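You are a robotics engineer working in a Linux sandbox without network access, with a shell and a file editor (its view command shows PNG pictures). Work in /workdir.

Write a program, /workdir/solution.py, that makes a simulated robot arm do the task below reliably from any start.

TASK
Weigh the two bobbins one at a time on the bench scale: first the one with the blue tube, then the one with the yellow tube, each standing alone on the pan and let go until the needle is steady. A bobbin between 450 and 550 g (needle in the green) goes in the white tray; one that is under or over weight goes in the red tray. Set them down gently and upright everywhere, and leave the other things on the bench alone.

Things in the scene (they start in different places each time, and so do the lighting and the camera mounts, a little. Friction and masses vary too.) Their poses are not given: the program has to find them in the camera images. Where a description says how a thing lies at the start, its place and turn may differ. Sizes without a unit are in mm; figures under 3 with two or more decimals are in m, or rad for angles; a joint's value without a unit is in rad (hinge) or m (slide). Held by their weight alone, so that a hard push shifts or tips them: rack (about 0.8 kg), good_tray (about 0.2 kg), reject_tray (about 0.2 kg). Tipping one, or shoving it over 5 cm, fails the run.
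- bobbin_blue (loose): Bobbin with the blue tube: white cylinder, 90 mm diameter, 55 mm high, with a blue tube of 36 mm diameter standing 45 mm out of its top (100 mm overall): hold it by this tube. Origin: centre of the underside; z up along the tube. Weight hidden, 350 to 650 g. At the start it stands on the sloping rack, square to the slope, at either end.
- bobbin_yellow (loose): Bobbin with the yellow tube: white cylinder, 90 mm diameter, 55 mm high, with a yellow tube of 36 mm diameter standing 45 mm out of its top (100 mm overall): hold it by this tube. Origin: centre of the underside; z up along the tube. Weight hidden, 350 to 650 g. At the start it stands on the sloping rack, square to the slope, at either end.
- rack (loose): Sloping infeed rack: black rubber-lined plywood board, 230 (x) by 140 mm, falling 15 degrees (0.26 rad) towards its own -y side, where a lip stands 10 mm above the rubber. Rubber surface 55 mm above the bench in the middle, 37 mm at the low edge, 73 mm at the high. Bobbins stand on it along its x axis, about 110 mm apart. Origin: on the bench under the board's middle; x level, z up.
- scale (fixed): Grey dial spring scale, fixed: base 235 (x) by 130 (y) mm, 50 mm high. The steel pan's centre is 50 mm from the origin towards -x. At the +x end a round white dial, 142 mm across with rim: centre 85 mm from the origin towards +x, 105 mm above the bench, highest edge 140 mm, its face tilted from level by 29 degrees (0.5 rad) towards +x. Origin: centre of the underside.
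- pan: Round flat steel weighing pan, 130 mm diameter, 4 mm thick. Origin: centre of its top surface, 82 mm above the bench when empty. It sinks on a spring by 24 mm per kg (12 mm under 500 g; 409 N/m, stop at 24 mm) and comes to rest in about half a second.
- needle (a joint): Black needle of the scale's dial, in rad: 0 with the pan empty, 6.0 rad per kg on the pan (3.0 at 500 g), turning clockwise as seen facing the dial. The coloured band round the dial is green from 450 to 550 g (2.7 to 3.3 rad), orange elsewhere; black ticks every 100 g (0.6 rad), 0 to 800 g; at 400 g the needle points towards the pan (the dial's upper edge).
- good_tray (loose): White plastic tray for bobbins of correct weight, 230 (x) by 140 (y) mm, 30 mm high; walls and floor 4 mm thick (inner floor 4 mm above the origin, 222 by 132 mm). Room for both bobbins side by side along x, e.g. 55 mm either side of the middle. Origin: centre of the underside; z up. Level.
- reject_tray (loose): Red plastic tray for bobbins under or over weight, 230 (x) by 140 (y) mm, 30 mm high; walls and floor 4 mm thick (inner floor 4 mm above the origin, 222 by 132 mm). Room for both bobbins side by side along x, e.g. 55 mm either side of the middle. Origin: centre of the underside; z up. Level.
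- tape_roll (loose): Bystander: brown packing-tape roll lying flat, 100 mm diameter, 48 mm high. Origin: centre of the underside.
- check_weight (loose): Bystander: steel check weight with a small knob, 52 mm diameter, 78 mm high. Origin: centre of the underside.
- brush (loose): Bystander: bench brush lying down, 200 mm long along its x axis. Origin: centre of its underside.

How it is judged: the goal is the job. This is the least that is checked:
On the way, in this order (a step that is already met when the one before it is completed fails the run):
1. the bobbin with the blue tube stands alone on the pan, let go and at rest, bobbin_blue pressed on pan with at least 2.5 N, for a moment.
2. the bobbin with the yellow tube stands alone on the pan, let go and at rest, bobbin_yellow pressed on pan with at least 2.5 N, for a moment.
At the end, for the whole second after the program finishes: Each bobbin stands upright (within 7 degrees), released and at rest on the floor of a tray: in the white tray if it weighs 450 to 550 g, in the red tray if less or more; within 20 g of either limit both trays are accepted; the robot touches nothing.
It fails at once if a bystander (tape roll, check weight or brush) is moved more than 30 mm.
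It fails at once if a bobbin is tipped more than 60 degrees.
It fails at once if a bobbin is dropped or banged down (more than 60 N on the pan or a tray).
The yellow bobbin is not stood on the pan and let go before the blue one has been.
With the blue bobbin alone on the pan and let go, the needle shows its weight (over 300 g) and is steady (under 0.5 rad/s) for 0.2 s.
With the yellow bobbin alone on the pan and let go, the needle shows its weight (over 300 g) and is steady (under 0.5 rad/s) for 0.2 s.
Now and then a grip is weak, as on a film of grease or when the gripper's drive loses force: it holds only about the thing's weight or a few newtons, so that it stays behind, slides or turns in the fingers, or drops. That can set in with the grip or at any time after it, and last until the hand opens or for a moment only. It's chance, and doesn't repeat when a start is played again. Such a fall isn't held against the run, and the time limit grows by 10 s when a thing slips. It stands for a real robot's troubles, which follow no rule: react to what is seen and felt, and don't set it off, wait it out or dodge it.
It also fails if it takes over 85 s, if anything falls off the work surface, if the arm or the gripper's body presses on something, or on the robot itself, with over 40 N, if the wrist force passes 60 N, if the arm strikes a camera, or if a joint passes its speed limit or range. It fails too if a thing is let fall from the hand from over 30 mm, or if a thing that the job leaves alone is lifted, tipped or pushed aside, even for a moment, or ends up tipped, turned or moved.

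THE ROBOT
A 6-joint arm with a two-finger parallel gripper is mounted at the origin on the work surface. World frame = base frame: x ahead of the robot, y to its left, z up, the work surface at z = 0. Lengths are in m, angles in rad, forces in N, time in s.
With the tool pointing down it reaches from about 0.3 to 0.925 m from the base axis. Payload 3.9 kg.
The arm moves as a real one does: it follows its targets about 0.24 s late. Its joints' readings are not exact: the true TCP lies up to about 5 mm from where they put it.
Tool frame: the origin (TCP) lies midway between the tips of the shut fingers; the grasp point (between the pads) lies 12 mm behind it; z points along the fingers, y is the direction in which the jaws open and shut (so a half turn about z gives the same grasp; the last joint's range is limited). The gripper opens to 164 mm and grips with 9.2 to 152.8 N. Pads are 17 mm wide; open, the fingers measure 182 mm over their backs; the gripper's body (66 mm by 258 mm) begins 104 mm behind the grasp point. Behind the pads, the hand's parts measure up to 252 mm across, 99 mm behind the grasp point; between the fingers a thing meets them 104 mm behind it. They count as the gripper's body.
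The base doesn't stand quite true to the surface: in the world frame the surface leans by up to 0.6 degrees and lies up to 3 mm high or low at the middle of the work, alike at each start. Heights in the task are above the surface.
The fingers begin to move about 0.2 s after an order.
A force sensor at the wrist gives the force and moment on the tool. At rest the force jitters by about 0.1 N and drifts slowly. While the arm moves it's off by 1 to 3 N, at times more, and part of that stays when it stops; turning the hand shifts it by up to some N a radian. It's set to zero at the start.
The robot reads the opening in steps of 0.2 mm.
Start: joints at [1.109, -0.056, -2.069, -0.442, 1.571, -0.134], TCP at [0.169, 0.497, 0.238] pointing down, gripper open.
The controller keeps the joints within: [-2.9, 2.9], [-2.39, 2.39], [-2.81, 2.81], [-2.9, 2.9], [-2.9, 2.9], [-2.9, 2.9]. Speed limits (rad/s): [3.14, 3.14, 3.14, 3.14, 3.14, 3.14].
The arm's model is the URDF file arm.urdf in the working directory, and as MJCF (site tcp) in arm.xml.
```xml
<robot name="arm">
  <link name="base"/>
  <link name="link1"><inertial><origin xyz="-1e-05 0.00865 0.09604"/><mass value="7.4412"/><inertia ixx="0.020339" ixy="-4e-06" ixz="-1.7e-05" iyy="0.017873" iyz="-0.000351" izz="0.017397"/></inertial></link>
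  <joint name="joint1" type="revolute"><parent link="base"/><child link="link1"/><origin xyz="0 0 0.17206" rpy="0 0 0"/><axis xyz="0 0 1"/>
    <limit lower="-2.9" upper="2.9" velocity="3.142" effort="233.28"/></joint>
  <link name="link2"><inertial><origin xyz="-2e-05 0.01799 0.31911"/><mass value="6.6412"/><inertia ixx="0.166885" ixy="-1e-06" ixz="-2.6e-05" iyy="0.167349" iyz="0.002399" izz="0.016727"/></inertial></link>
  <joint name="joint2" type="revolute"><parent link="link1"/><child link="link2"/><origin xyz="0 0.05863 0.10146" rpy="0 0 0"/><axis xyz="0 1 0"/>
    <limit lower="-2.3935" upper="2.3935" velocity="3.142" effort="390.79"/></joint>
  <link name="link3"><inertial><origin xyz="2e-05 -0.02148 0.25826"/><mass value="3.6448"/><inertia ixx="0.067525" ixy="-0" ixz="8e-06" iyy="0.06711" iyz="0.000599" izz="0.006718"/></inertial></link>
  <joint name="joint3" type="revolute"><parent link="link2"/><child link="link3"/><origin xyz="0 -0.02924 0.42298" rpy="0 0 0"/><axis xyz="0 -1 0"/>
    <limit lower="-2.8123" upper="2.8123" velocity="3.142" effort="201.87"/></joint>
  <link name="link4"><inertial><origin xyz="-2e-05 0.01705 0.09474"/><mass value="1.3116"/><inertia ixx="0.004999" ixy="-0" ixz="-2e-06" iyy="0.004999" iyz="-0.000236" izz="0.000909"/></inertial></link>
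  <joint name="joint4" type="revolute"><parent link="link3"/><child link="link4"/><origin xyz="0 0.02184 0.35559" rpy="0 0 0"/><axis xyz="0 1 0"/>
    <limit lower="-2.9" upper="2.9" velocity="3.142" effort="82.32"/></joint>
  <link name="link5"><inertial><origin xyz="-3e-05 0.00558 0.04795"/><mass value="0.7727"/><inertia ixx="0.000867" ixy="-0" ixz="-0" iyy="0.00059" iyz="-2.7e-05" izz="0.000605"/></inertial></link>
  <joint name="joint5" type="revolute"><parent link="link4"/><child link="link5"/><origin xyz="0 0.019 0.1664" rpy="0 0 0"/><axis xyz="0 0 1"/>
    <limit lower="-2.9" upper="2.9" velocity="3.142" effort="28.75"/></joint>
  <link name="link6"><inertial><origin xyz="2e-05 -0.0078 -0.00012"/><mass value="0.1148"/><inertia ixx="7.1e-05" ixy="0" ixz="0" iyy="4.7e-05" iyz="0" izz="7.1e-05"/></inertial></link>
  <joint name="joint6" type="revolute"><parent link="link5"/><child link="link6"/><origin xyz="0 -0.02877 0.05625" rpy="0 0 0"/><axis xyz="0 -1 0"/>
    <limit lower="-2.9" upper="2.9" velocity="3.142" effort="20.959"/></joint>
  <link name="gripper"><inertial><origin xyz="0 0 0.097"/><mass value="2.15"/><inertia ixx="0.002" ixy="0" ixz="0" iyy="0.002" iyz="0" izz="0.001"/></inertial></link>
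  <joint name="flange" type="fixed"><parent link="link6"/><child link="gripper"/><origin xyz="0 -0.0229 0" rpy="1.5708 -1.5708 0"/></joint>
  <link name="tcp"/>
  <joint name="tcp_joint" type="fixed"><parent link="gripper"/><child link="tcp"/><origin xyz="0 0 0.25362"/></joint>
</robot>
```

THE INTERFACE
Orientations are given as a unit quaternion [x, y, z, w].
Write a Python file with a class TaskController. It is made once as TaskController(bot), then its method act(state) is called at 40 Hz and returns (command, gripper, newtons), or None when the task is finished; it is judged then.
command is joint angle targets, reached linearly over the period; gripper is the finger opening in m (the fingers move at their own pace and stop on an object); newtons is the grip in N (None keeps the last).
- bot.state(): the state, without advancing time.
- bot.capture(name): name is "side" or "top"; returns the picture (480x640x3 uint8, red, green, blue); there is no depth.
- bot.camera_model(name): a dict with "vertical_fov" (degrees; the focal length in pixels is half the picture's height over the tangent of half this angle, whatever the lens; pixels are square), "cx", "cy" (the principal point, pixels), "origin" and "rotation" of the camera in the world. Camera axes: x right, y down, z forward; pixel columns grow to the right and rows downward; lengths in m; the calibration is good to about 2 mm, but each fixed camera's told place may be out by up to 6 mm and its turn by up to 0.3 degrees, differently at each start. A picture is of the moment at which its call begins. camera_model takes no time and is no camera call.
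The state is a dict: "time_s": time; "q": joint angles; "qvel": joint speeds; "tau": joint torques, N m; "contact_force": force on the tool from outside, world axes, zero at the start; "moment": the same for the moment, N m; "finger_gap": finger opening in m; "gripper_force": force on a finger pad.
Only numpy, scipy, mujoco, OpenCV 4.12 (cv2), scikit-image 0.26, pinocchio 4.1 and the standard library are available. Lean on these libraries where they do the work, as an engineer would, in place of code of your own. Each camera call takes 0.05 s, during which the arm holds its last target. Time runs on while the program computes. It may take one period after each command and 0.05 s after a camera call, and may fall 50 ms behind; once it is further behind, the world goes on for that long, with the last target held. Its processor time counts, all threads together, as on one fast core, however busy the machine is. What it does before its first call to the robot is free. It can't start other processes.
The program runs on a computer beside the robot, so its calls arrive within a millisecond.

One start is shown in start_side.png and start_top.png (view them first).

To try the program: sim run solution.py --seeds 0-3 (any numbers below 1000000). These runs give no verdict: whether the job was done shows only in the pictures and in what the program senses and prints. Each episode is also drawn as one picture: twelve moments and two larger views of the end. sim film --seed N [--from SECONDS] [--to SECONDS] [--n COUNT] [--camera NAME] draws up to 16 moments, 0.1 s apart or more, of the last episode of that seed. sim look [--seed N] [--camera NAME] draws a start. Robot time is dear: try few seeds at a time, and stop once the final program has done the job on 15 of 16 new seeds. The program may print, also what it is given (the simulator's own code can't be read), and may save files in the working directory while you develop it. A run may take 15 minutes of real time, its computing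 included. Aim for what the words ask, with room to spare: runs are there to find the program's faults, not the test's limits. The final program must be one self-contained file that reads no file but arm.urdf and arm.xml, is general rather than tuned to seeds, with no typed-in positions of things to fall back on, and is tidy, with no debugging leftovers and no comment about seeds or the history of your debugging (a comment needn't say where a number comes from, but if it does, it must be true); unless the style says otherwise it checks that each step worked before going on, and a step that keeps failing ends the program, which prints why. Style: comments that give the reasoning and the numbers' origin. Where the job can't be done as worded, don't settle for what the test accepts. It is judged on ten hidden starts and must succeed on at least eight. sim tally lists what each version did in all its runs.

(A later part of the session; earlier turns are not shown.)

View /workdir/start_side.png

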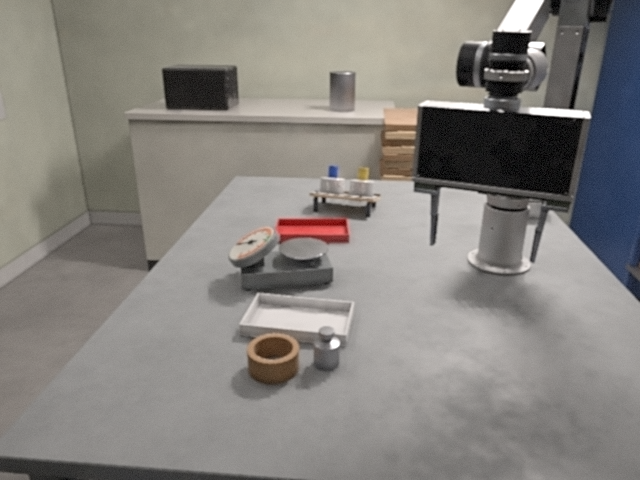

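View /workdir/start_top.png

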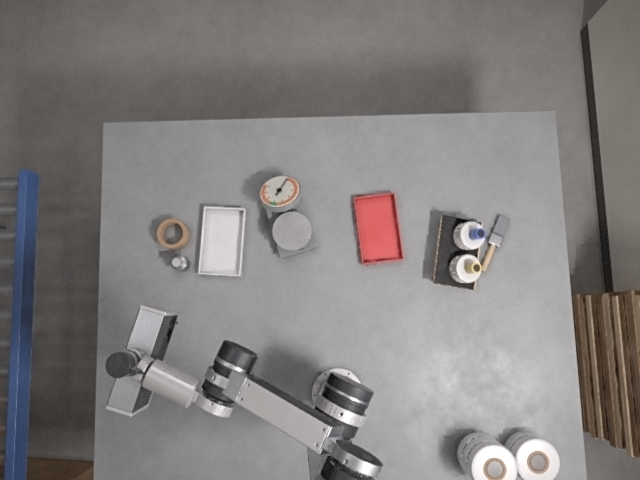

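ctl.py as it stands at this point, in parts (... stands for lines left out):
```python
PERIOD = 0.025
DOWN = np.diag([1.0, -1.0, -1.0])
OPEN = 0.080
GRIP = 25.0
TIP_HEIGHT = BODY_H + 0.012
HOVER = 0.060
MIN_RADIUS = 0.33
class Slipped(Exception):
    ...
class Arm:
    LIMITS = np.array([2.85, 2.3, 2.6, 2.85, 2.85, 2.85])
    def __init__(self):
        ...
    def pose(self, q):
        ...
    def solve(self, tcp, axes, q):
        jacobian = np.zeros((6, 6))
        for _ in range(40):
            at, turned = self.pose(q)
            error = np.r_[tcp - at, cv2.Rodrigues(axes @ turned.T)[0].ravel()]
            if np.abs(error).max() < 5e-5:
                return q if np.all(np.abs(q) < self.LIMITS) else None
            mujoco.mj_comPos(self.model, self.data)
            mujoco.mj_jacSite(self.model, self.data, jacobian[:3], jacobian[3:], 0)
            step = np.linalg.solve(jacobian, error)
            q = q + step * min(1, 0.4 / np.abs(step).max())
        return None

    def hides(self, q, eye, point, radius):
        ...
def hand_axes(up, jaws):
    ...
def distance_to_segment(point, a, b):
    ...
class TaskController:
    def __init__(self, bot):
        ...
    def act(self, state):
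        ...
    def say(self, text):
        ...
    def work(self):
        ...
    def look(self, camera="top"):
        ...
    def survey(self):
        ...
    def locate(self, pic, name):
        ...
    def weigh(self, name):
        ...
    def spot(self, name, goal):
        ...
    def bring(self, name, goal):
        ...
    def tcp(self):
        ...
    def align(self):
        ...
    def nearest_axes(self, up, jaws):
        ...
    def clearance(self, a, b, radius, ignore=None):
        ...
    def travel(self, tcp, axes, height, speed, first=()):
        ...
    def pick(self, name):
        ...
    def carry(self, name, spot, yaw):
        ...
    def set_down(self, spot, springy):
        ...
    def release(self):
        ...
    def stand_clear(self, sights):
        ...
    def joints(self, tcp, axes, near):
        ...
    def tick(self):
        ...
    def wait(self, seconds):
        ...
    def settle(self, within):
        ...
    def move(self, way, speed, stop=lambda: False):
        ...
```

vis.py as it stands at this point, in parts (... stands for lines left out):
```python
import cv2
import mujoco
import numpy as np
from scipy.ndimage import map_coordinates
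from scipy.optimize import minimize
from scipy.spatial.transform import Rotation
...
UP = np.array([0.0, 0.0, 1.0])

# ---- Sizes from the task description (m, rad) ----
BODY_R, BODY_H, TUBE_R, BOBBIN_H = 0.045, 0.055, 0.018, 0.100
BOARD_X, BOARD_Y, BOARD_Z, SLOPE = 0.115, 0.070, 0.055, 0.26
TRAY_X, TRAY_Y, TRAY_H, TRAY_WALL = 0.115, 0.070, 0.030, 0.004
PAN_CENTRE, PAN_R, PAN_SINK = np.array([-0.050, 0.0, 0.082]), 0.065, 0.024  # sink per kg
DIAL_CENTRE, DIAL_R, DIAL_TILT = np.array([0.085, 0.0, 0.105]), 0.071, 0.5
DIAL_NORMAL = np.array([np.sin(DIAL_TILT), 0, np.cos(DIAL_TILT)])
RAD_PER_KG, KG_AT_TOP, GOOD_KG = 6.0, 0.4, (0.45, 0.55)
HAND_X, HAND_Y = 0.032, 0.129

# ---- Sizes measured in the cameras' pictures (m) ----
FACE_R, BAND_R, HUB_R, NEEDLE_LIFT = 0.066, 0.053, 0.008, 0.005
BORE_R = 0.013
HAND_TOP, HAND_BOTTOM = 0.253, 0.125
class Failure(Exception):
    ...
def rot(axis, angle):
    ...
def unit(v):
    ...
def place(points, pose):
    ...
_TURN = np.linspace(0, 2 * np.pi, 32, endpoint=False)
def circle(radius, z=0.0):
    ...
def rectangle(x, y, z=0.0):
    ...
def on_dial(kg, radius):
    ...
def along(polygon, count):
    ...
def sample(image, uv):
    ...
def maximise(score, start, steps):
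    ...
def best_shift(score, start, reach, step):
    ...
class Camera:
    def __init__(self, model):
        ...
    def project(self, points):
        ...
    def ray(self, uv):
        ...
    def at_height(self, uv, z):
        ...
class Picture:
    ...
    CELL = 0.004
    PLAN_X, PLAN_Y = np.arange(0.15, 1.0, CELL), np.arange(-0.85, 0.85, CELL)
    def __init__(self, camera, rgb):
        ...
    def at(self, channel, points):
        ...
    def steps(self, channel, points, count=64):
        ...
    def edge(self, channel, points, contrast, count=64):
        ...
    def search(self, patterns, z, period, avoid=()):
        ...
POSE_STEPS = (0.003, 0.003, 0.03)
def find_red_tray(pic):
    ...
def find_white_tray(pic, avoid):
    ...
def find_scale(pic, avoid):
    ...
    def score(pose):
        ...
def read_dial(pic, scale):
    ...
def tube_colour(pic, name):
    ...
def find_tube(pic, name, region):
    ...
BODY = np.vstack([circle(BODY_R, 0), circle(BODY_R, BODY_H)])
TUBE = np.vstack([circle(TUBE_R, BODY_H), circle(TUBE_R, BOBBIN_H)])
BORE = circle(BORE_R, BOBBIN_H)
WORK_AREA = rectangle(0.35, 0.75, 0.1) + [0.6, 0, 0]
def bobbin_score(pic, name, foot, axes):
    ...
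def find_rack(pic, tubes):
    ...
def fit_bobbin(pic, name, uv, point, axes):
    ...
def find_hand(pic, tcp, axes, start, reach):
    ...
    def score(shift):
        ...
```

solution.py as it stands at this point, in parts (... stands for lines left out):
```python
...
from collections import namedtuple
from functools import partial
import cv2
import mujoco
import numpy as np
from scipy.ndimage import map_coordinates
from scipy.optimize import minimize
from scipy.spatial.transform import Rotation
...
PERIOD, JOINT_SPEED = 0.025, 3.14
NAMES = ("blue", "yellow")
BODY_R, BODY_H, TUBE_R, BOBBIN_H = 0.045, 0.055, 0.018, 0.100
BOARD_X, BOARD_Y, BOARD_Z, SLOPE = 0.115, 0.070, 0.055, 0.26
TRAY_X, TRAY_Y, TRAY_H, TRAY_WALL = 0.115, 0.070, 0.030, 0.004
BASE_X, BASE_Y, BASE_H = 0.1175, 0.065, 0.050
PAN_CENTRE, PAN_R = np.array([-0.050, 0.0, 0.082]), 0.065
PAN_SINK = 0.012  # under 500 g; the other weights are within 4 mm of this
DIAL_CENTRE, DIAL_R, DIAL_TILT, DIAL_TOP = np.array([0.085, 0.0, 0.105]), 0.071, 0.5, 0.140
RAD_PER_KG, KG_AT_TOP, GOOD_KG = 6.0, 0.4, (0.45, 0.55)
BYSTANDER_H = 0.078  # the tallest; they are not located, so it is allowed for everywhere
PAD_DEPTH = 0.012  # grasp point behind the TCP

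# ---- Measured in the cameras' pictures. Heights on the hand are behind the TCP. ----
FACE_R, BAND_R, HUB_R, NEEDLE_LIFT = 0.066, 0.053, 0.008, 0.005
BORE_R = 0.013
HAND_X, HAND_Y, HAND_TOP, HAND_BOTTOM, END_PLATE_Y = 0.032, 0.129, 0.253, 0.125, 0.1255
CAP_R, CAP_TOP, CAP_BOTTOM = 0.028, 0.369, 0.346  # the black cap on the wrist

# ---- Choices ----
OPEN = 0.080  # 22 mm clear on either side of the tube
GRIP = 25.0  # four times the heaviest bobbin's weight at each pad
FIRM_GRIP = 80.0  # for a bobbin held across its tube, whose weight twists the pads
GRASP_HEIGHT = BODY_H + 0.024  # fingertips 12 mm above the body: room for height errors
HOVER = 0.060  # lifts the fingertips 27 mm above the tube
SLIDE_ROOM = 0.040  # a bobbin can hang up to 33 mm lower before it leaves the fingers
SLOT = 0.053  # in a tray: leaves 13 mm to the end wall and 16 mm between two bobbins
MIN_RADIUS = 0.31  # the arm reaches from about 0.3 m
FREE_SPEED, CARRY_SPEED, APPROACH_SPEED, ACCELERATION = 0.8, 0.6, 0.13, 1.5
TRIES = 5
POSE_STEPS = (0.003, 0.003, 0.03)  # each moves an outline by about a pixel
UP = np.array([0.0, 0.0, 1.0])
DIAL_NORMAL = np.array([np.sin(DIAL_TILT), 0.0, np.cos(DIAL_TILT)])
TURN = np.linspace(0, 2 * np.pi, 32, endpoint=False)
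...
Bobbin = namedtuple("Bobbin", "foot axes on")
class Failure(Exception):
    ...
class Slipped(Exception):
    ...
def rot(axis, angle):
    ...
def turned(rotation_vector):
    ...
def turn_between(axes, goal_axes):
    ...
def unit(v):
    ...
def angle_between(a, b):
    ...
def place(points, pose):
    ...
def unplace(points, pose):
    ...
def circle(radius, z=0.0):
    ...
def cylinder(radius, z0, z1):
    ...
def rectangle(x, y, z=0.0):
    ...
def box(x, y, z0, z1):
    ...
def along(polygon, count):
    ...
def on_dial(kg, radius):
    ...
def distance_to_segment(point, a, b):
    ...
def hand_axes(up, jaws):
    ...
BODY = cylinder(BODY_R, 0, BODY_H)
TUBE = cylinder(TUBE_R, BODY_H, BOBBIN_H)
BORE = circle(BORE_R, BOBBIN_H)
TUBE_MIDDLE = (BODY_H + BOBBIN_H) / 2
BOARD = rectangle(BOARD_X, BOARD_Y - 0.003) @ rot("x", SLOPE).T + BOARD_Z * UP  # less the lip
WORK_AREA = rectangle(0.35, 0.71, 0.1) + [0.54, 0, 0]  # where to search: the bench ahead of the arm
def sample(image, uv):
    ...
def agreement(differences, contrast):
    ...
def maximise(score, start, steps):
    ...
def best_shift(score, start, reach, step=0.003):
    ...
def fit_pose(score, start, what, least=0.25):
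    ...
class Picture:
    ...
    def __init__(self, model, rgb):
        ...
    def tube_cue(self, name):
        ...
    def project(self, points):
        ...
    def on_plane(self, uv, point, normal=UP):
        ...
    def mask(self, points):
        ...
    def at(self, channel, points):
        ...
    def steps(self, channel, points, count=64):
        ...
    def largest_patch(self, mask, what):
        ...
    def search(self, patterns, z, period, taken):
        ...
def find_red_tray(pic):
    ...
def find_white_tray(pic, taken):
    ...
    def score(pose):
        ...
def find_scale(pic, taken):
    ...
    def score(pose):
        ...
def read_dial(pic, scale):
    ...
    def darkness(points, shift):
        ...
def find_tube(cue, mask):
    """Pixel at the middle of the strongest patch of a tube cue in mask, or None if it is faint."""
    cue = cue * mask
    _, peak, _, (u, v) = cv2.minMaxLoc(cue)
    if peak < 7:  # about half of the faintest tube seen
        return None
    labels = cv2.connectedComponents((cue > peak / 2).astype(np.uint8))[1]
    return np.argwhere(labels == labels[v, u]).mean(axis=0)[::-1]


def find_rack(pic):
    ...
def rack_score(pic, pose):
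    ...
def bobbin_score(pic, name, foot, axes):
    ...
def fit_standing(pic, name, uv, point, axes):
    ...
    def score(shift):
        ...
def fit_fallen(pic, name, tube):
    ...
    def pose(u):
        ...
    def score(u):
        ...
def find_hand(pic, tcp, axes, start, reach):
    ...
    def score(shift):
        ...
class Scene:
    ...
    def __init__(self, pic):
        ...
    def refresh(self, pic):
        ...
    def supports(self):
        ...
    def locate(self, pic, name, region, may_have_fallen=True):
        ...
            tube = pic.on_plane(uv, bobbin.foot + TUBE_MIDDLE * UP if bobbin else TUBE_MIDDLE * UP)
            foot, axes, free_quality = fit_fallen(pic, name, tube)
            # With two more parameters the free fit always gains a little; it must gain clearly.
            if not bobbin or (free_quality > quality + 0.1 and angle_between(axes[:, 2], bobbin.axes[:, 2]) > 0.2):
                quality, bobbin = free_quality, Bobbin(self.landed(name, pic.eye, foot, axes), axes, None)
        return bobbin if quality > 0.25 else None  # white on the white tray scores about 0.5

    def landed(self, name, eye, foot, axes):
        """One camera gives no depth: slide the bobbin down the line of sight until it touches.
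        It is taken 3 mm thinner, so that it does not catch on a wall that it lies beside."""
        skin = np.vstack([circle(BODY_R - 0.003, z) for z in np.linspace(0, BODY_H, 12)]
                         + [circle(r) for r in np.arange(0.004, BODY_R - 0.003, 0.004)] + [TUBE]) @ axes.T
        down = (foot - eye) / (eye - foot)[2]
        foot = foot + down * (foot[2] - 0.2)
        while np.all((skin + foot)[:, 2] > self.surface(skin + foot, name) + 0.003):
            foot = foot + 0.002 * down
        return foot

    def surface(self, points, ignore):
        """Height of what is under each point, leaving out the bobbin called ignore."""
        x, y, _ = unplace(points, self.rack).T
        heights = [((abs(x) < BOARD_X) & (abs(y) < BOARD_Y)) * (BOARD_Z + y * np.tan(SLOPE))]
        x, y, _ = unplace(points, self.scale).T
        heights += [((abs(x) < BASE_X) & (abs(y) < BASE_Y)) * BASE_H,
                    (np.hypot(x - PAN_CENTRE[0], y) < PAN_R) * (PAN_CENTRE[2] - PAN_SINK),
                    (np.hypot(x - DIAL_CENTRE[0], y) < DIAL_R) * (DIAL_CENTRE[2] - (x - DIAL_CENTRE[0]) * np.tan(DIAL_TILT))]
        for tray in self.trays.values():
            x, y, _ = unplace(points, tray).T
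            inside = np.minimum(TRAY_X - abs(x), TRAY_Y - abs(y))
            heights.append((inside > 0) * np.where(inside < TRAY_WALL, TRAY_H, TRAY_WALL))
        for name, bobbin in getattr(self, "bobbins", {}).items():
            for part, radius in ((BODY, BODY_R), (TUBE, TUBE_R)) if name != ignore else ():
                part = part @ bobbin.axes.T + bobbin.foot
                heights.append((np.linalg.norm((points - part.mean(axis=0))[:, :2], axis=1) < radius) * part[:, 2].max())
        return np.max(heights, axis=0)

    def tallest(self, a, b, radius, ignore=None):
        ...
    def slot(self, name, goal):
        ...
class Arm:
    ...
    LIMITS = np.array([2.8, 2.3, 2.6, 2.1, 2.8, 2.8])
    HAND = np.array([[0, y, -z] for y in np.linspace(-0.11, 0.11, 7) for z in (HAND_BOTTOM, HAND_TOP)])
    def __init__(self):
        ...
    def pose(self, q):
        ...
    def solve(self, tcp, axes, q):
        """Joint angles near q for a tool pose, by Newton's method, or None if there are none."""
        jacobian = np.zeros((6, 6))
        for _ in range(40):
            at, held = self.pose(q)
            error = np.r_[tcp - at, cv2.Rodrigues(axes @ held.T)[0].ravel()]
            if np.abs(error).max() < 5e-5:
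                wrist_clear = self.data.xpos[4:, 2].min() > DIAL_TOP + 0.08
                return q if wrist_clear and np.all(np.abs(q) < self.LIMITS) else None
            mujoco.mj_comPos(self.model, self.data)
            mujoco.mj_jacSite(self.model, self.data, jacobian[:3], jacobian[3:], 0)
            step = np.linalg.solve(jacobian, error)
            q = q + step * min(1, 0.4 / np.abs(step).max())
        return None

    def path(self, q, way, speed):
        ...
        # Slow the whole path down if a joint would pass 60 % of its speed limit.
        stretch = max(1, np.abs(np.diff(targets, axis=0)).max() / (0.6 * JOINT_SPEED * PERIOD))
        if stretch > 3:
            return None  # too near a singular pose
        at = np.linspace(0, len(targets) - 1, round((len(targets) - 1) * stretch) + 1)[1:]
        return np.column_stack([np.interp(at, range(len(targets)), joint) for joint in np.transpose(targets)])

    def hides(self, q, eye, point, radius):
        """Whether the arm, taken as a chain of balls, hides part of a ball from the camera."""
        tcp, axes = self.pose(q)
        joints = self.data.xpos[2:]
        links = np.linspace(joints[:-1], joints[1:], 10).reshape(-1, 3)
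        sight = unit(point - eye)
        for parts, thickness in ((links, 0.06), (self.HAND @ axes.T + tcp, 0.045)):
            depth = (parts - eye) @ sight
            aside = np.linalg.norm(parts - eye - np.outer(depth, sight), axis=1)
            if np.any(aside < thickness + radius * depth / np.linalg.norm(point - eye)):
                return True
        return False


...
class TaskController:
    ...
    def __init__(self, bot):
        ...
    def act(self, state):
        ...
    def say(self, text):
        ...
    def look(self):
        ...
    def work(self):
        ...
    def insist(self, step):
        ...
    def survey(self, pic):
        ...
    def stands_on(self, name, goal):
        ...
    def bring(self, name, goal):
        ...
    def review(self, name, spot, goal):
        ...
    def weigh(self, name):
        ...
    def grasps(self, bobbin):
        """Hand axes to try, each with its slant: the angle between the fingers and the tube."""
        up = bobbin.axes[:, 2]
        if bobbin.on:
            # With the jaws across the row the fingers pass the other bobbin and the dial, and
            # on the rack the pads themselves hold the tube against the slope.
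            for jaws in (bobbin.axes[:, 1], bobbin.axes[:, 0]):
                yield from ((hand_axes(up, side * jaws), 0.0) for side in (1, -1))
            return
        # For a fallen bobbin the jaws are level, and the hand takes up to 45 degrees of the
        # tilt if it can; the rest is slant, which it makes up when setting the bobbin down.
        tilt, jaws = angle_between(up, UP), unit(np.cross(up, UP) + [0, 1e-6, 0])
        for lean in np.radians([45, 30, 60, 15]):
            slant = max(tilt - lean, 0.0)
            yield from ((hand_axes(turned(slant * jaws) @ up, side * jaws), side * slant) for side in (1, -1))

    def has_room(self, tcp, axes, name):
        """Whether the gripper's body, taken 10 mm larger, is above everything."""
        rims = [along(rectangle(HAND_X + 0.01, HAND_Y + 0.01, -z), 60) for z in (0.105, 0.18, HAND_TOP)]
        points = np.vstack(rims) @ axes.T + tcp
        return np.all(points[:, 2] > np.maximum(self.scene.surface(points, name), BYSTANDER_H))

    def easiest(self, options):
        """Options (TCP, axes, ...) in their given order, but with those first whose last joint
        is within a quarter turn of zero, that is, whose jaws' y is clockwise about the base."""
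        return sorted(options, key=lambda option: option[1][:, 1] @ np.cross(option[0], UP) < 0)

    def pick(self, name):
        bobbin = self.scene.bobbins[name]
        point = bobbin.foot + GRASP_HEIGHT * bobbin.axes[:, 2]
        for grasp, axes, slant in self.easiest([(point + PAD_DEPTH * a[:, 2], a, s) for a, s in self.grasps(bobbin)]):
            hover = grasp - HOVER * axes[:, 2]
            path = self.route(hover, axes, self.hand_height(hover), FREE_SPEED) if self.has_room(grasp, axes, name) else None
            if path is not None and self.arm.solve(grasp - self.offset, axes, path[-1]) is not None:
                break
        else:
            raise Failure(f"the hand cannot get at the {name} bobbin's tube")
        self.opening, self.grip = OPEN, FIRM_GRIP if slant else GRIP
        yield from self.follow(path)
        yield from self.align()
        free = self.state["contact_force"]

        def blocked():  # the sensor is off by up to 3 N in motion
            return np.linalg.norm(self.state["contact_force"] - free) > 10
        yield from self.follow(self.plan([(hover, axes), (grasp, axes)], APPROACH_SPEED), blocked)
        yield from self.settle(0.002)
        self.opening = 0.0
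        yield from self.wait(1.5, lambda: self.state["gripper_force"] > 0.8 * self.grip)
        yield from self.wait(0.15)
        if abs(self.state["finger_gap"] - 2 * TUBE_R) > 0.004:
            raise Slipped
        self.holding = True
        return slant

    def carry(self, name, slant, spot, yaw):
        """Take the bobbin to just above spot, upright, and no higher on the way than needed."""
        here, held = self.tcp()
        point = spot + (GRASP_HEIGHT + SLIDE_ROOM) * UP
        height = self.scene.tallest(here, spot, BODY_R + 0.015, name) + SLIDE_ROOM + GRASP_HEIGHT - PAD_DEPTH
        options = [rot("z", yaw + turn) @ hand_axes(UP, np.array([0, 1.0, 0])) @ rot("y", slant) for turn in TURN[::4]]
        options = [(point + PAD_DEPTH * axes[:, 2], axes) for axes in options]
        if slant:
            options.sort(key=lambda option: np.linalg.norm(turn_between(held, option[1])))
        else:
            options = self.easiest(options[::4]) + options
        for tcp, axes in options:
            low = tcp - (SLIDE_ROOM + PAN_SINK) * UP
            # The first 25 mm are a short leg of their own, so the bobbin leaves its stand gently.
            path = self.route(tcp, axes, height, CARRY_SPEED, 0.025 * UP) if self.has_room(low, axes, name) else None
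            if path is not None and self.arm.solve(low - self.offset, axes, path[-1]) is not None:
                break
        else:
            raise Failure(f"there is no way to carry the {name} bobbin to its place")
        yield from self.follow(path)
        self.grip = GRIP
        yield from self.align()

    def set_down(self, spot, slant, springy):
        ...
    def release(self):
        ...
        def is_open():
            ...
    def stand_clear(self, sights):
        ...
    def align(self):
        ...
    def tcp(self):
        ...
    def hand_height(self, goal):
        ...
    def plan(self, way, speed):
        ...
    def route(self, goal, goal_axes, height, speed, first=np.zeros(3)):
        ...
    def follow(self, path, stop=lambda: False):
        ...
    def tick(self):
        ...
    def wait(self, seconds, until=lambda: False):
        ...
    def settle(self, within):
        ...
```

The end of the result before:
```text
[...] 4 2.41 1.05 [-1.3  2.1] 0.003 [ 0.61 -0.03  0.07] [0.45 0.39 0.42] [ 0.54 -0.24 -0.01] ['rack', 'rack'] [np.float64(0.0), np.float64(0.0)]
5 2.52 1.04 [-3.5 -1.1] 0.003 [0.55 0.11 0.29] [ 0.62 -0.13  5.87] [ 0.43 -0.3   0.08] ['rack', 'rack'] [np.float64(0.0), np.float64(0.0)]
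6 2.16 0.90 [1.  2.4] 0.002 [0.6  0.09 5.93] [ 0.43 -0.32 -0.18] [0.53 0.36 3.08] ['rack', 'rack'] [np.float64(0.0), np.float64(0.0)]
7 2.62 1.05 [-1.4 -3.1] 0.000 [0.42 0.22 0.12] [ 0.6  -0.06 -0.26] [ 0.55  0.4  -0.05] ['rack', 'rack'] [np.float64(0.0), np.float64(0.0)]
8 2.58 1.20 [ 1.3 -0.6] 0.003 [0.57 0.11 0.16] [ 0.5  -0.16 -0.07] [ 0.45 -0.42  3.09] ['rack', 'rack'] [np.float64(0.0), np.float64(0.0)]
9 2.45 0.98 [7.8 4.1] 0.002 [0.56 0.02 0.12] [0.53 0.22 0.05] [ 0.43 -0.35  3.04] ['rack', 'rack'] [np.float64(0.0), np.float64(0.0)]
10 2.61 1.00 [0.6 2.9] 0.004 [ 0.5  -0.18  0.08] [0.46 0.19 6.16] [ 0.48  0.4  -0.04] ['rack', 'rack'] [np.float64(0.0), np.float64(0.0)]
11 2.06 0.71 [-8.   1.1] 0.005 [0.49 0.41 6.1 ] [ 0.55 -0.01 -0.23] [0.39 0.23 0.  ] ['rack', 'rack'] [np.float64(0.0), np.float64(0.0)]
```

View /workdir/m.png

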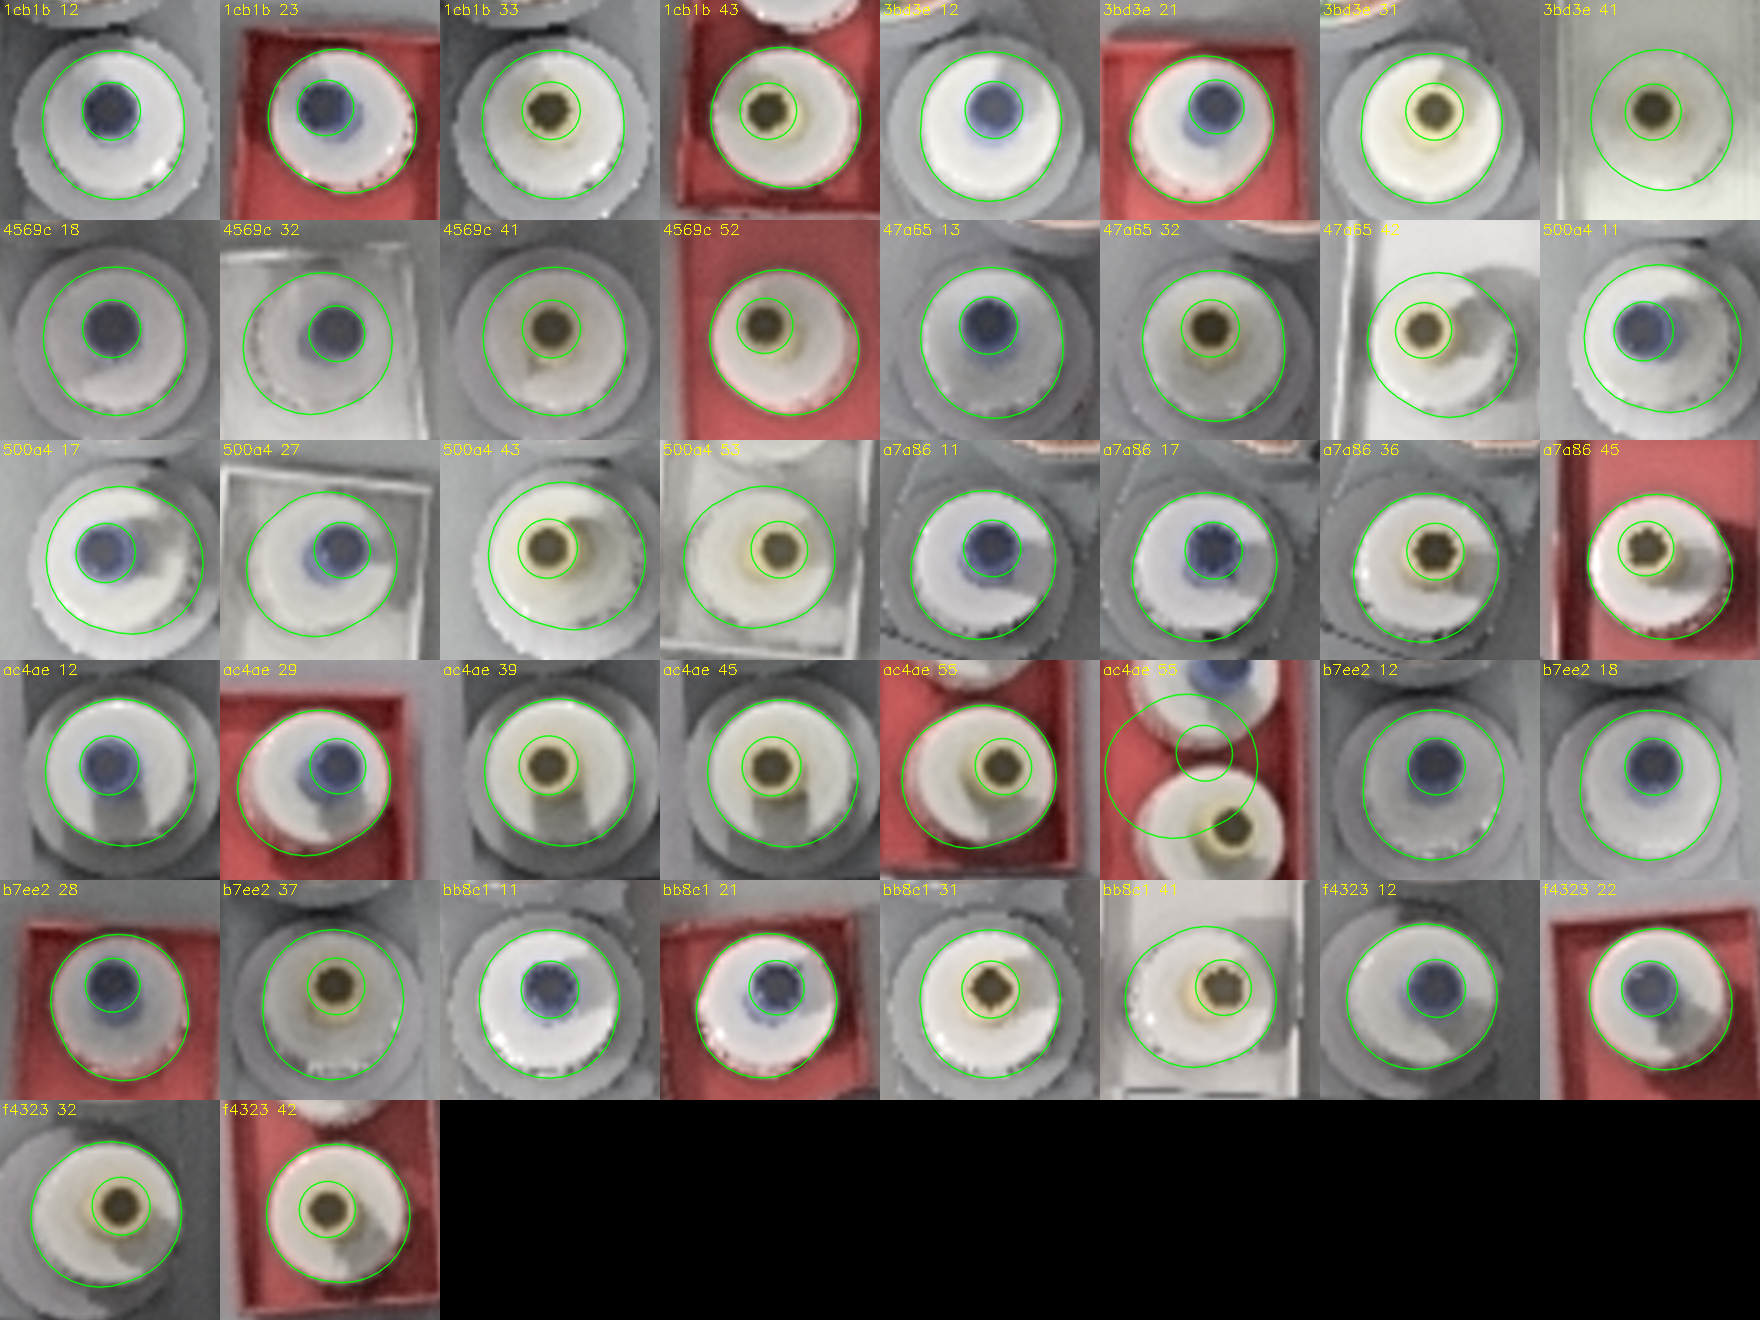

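```bash
cd /workdir; sed -i 's/if peak < 7:/if peak < 10:/' solution.py
cat > stage.py <<'E'


_D = TaskController
class TaskController(_D):
    def work(s):
        yield from s.insist(s.survey); S = s.scene
        for name, mode in PLAN:
            yield from s.pick(name)
            if mode[0] == 'wall':
                t = S.trays[mode[1]]; spot = place(np.array([0.02, mode[2], TRAY_H]), t); sl = 0
                yield from s.carry(name, 0, spot, t[2]); yield from s.set_down(spot, 0, False)
            else:
                spot = np.array([mode[1], mode[2], 0.0])
                yield from s.carry(name, 0, spot + 0.05 * UP, mode[3])
                if mode[0] == 'lie':
                    s.grip = 80; ax = s.tcp()[1] @ rot('y', mode[4])
                    yield from s.follow(s.plan([(spot + 0.13 * UP, ax)], 0.3)); yield from s.wait(.4)
                    yield from s.set_down(spot - 0.02 * UP, 0, False)
                else:
                    yield from s.set_down(spot, 0, False)
            yield from s.release(); yield from s.wait(.5)
            yield from s.review(name, S.pan, 'pan')
            s.say('staged %s -> %s axis %s' % (mode, S.bobbins[name].on, S.bobbins[name].axes[:, 2].round(2)))
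            yield from s.bring(name, 'pan' if name == 'blue' else 'white')
E
(cat solution.py dbg.py stage.py; echo "PLAN=[('blue',('wall','red',0.083)),('yellow',('wall','white',-0.055))]") > dev.py; sim run dev.py --seeds 8
(cat solution.py dbg.py stage.py; echo "PLAN=[('blue',('lie',0.72,-0.1,1.2,1.1)),('yellow',('lie',0.36,-0.12,0.3,-1.1))]") > dev.py; sim run dev.py --seeds 9
```

```text
seed 8: ran (55.73 s, 5.16 s of it while the program computed)
  peaks (forces smoothed over 0.04 s; joint_speed as a share of its limit): {'wrist_N': 8.37, 'joint_speed': 0.56}
  printed:
    tag 1cb1b
     16.5 s  the blue bobbin is at [0.448 0.259 0.024], tilted 29 degrees
     16.5 s     held 5.2 s gap 35.6-35.6 force 25-25 at [0.441 0.261 0.094]; on None, off [-70. 159.]
     16.5 s  staged ('wall', 'red', 0.083) -> None axis [-0.02 -0.48  0.88]
     27.4 s     held 4.2 s gap 35.6-35.6 force 25-25 at [0.517 0.101 0.145]; on pan, off [ 0. -2.]
     41.2 s  the yellow bobbin is at [ 0.436 -0.37   0.024], tilted 24 degrees
     41.2 s     held 4.2 s gap 35.6-35.6 force 25-25 at [ 0.436 -0.356  0.098]; on None, off [ -82. -469.]
     41.2 s  staged ('wall', 'white', -0.055) -> None axis [-0.01 -0.41  0.91]
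     54.1 s     held 4.8 s gap 35.6-35.6 force 25-25 at [ 0.452 -0.412  0.075]; on white, off [-1. -2.]
seed 8 drawn, picture: /workdir/pics/film_26_8.png
1 run
seed 9: ran (12.67 s, 1.3 s of it while the program computed)
  peaks (forces smoothed over 0.04 s; joint_speed as a share of its limit): {'wrist_N': 5.87, 'joint_speed': 0.56}
  printed:
    tag bb8c1
     11.4 s  stopped: the arm cannot reach down to the bobbin's place
seed 9 drawn, picture: /workdir/pics/film_27_9.png
1 run
```

View /workdir/pics/film_26_8.png

```bash
cd /workdir; cat > t10.py <<'E'
from solution import *
A=Arm();q0=np.array([0,.05,-2.08,-.57,1.57,0])
# which hand leans are reachable near the bench; way 0 = fingers point outward (+x)
for lean in(30,45,60):
  print('lean',lean)
  for x in(.35,.45,.55,.65,.75):
    row=''
    for way in range(0,360,30):
        d=rot('z',np.radians(way))@np.array([np.sin(np.radians(lean)),0,-np.cos(np.radians(lean))]);j=np.cross(d,UP)
        ok=any(A.path(q0,[(np.array([x,0,.2]),hand_axes(-d,s*j)),(np.array([x,0,.04]),hand_axes(-d,s*j))],.8) is not None for s in(1,-1));row+='#' if ok else '.'
    print(x,row)
E
python t10.py
```

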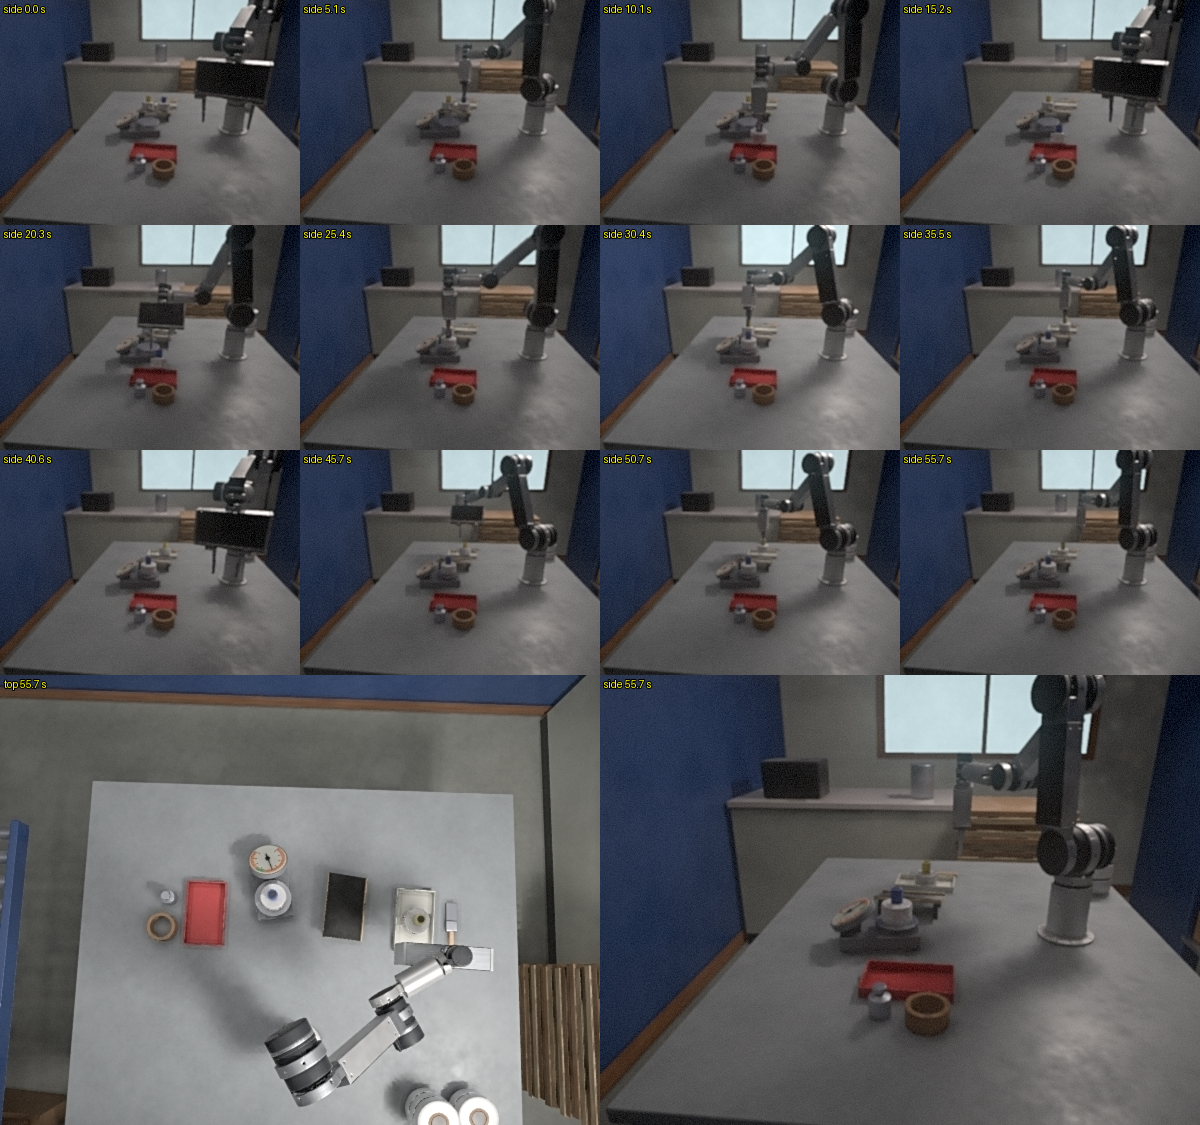

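```text
lean 30
0.35 ....#####...
0.45 ...#######..
0.55 ..#########.
0.65 .##########.
0.75 ..#########.
lean 45
0.35 ............
0.45 ............
0.55 ............
0.65 ............
0.75 ............
lean 60
0.35 ............
0.45 ............
0.55 ............
0.65 ............
0.75 ............
```

```bash
cd /workdir; python - <<'E'
s=open('solution.py').read()
s=s.replace('''                wrist_clear = self.data.xpos[4:, 2].min() > DIAL_TOP + 0.08
                return q if wrist_clear and np.all''','''                return q if np.all''')
s=s.replace("DIAL_CENTRE, DIAL_R, DIAL_TILT, DIAL_TOP = np.array([0.085, 0.0, 0.105]), 0.071, 0.5, 0.140","DIAL_CENTRE, DIAL_R, DIAL_TILT = np.array([0.085, 0.0, 0.105]), 0.071, 0.5")
s=s.replace('''    def hides(self''','''    def links(self, q):
        """Points along the arm from the shoulder to the flange."""
        self.pose(q)
        joints = self.data.xpos[2:]
        return np.linspace(joints[:-1], joints[1:], 10).reshape(-1, 3)

    def hides(self''')
s=s.replace('''        joints = self.data.xpos[2:]
        links = np.linspace(joints[:-1], joints[1:], 10).reshape(-1, 3)
        sight''','''        sight''').replace("((links, 0.06), (self.HAND","((self.links(q), LINK_R), (self.HAND")
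s=s.replace("CAP_R, CAP_TOP, CAP_BOTTOM = ","LINK_R = 0.06  # roughly: a ball of this radius covers a link\nCAP_R, CAP_TOP, CAP_BOTTOM = ")
a=s.index("    def has_room");b=s.index("    def easiest")
s=s[:a]+'''    def has_room(self, tcp, axes, path, name):
        """Whether the arm can go on from the end of path to a pose, and there has its links
        and the gripper's body (taken 10 mm larger) above everything."""
        q = None if path is None else self.arm.solve(tcp - self.offset, axes, path[-1])
        if q is None:
            return False
        rims = [along(rectangle(HAND_X + 0.01, HAND_Y + 0.01, -z), 60) for z in (0.105, 0.18, HAND_TOP)]
        points = np.vstack([np.vstack(rims) @ axes.T + tcp, self.arm.links(q) - LINK_R * UP])
        return np.all(points[:, 2] > np.maximum(self.scene.surface(points, name), BYSTANDER_H))

'''+s[b:]
s=s.replace('''FREE_SPEED) if self.has_room(grasp, axes, name) else None
            if path is not None and self.arm.solve(grasp - self.offset, axes, path[-1]) is not None:''','''FREE_SPEED)
            if self.has_room(grasp, axes, path, name):''')
s=s.replace('''            low = tcp - (SLIDE_ROOM + PAN_SINK) * UP
''','').replace('''0.025 * UP) if self.has_room(low, axes, name) else None
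            if path is not None and self.arm.solve(low - self.offset, axes, path[-1]) is not None:''','''0.025 * UP)
            if self.has_room(tcp - (SLIDE_ROOM + PAN_SINK) * UP, axes, path, name):''')
open('solution.py','w').write(s)
E
python t10.py
(cat solution.py dbg.py stage.py; echo "PLAN=[('blue',('lie',0.72,-0.05,1.57,1.1)),('yellow',('lie',0.36,-0.12,1.57,-1.1))]") > dev.py; sim run dev.py --seeds 9
```

```text
lean 30
0.35 ....#####...
0.45 ...#######..
0.55 ..#########.
0.65 .###########
0.75 ############
lean 45
0.35 ...######...
0.45 ...#######..
0.55 ..#########.
0.65 ..#########.
0.75 ..###...###.
lean 60
0.35 ...#######..
0.45 ...#######..
0.55 ..########..
0.65 ..###...###.
0.75 ..##.....##.
seed 9: ran (77.27 s, 8.12 s of it while the program computed)
  peaks (forces smoothed over 0.04 s; joint_speed as a share of its limit): {'wrist_N': 18.18, 'joint_speed': 0.51}
  printed:
    tag bb8c1
     18.4 s  the blue bobbin is at [ 0.71  -0.102  0.118], tilted 96 degrees
     18.4 s     held 6.9 s gap 35.0-35.6 force 25-80 at [ 0.711 -0.062  0.095]; on None, off [ 200. -120.]
     18.4 s  staged ('lie', 0.72, -0.05, 1.57, 1.1) -> None axis [-0.22  0.97 -0.11]
     24.6 s  the blue bobbin is not in the fingers
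     29.2 s  the blue bobbin is at [ 0.71  -0.102  0.118], tilted 96 degrees
     29.2 s     not held, gap 0.5; on None, off [ 200. -121.]
     35.4 s  the blue bobbin is not in the fingers
     39.9 s  the blue bobbin is at [ 0.71  -0.102  0.116], tilted 96 degrees
     39.9 s     not held, gap 0.5; on None, off [ 200. -120.]
     47.0 s  the blue bobbin is not in the fingers
     51.6 s  the blue bobbin is at [ 0.711 -0.102  0.116], tilted 96 degrees
     51.6 s     not held, gap 0.5; on None, off [ 200. -121.]
     58.6 s  the blue bobbin is not in the fingers
     63.2 s  the blue bobbin is at [ 0.71  -0.102  0.116], tilted 96 degrees
     63.2 s     not held, gap 0.5; on None, off [ 200. -120.]
     70.0 s  the blue bobbin is not in the fingers
     74.6 s  the blue bobbin is at [ 0.71  -0.102  0.116], tilted 96 degrees
     74.6 s     not held, gap 0.5; on None, off [ 200. -120.]
     74.6 s  stopped: the blue bobbin did not get to its place (pan) in 5 tries
seed 9 drawn, picture: /workdir/pics/film_28_9.png
1 run
```

```bash
cd /workdir; python - <<'E'
from solution import *
import pickle
D=pickle.load(open('data/r_bb8c1.pkl','rb'));pickle.dump(D,open('data/lie1.pkl','wb'));sh=D['shots'];S=Scene(Picture(D['cam']['top'],sh[0][2]))
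st,im=[(st,im) for n,st,im in sh if 16<st['time_s']<19][-1]
pic=Picture(D['cam']['top'],im);b=S.locate(pic,'blue',WORK_AREA);print(b,S.scale,S.dial)
o=pic.project(b.foot).astype(int)-45;k=8
v=cv2.warpAffine(im[:,:,::-1],np.array([[k,0,-o[0]*k],[0,k,-o[1]*k]],float),(720,720),flags=cv2.INTER_CUBIC)
for P in(BODY,TUBE): cv2.polylines(v,[cv2.convexHull(((pic.project(P@b.axes.T+b.foot)-o)*k*16).astype(np.int32))],True,(0,255,0),1,cv2.LINE_AA,4)
cv2.imwrite('m.png',v)
E
sim film --seed 9 --from 10 --to 25 --n 8
```

View /workdir/m.png

```text
Bobbin(foot=array([ 0.71003412, -0.10188923,  0.118     ]), axes=array([[ 0.9450241 ,  0.24052013, -0.22153898],
       [ 0.24052013, -0.052278  ,  0.96923531],
       [ 0.22153898, -0.96923531, -0.1072539 ]]), on=None) [0.55985613 0.02468718 0.12388465] [0.64420469 0.03519046 0.105     ]
picture: /workdir/pics/part_0_9.png
```

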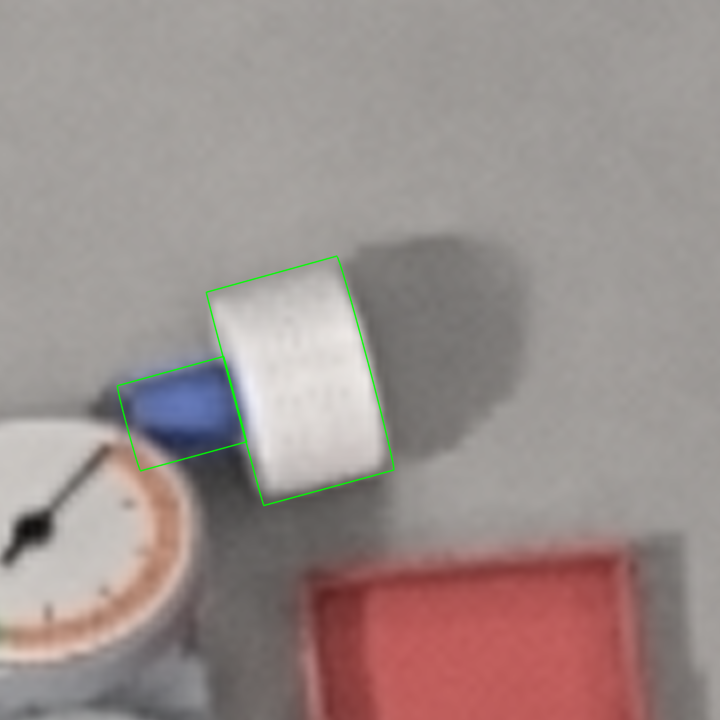

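```bash
cd /workdir; python - <<'E'
s=open('solution.py').read()
a=s.index("    def landed");b=s.index("    def surface")
s=s[:a]+'''    def landed(self, name, eye, foot, axes):
        """One camera gives no depth, so take the lowest place on the line of sight at which the
        body is in nothing. It is taken 3 mm smaller, lest it catch on a wall it lies beside."""
        skin = np.vstack([circle(BODY_R - 0.003, z) for z in np.linspace(0.003, BODY_H - 0.003, 12)]
                         + [circle(r, 0.003) for r in np.arange(0.004, BODY_R - 0.003, 0.004)]) @ axes.T
        rise = (eye - foot) / (eye - foot)[2]
        foot = foot - rise * foot[2]
        while np.any((skin + foot)[:, 2] < self.surface(skin + foot, name) + 0.002):
            foot = foot + 0.001 * rise
        return foot

'''+s[b:]
s=s.replace('''        and the gripper's body (taken 10 mm larger) above everything."""''','''        and the gripper's body (taken 10 mm larger) above everything, and its open fingers
        outside the things that were located."""''')
s=s.replace('''        return np.all(points[:, 2] > np.maximum(self.scene.surface(points, name), BYSTANDER_H))''','''        fingers = np.vstack([rectangle(0.010, OPEN / 2 + 0.010, -z) for z in np.linspace(0, 0.1, 6)]) @ axes.T + tcp
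        return (np.all(points[:, 2] > np.maximum(self.scene.surface(points, name), BYSTANDER_H))
                and np.all(fingers[:, 2] > self.scene.surface(fingers, name)))''')
s=s.replace('''side * slant) for side in (1, -1))
''','''side * slant) for side in (1, -1))
        if tilt < np.pi / 4:  # straight down the tube, the jaws may point any way
            yield from ((hand_axes(up, turned(turn * up) @ jaws), 0.0) for turn in TURN[::4])
''')
s=s.replace('''        yield from self.follow(self.plan([(hover, axes), (grasp, axes)], APPROACH_SPEED), blocked)''','''        speed = APPROACH_SPEED if bobbin.on else APPROACH_SPEED / 3  # a fallen one is less sure
        yield from self.follow(self.plan([(hover, axes), (grasp, axes)], speed), blocked)''')
open('solution.py','w').write(s)
E
(cat solution.py dbg.py stage.py; echo "PLAN=[('blue',('lie',0.70,-0.30,1.57,1.1)),('yellow',('lie',0.34,0.36,1.57,-1.1))]") > dev.py; sim run dev.py --seeds 9
```

```text
seed 9: ran (68.62 s, 5.44 s of it while the program computed)
  peaks (forces smoothed over 0.04 s; joint_speed as a share of its limit): {'wrist_N': 6.58, 'joint_speed': 0.57}
  printed:
    tag bb8c1
     20.0 s  the blue bobbin is at [ 0.695 -0.365  0.049], tilted 95 degrees
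     20.0 s     held 8.2 s gap 35.0-35.6 force 25-80 at [ 0.692 -0.313  0.068]; on None, off [ 184. -384.]
     20.0 s  staged ('lie', 0.7, -0.3, 1.57, 1.1) -> None axis [-0.09  0.99 -0.09]
     34.4 s     held 5.4 s gap 35.0-35.6 force 25-80 at [0.502 0.025 0.14 ]; on pan, off [1. 5.]
     52.2 s  the yellow bobbin is at [0.338 0.294 0.044], tilted 87 degrees
     52.2 s     held 7.8 s gap 35.0-35.6 force 25-80 at [0.332 0.346 0.063]; on None, off [-172.  275.]
     52.2 s  staged ('lie', 0.34, 0.36, 1.57, -1.1) -> None axis [-0.08  1.    0.06]
     67.0 s     held 7.0 s gap 34.0-35.0 force 25-79 at [ 0.427 -0.351  0.076]; on white, off [-0.  4.]
seed 9 drawn, picture: /workdir/pics/film_29_9.png
1 run
```

View /workdir/pics/film_29_9.png

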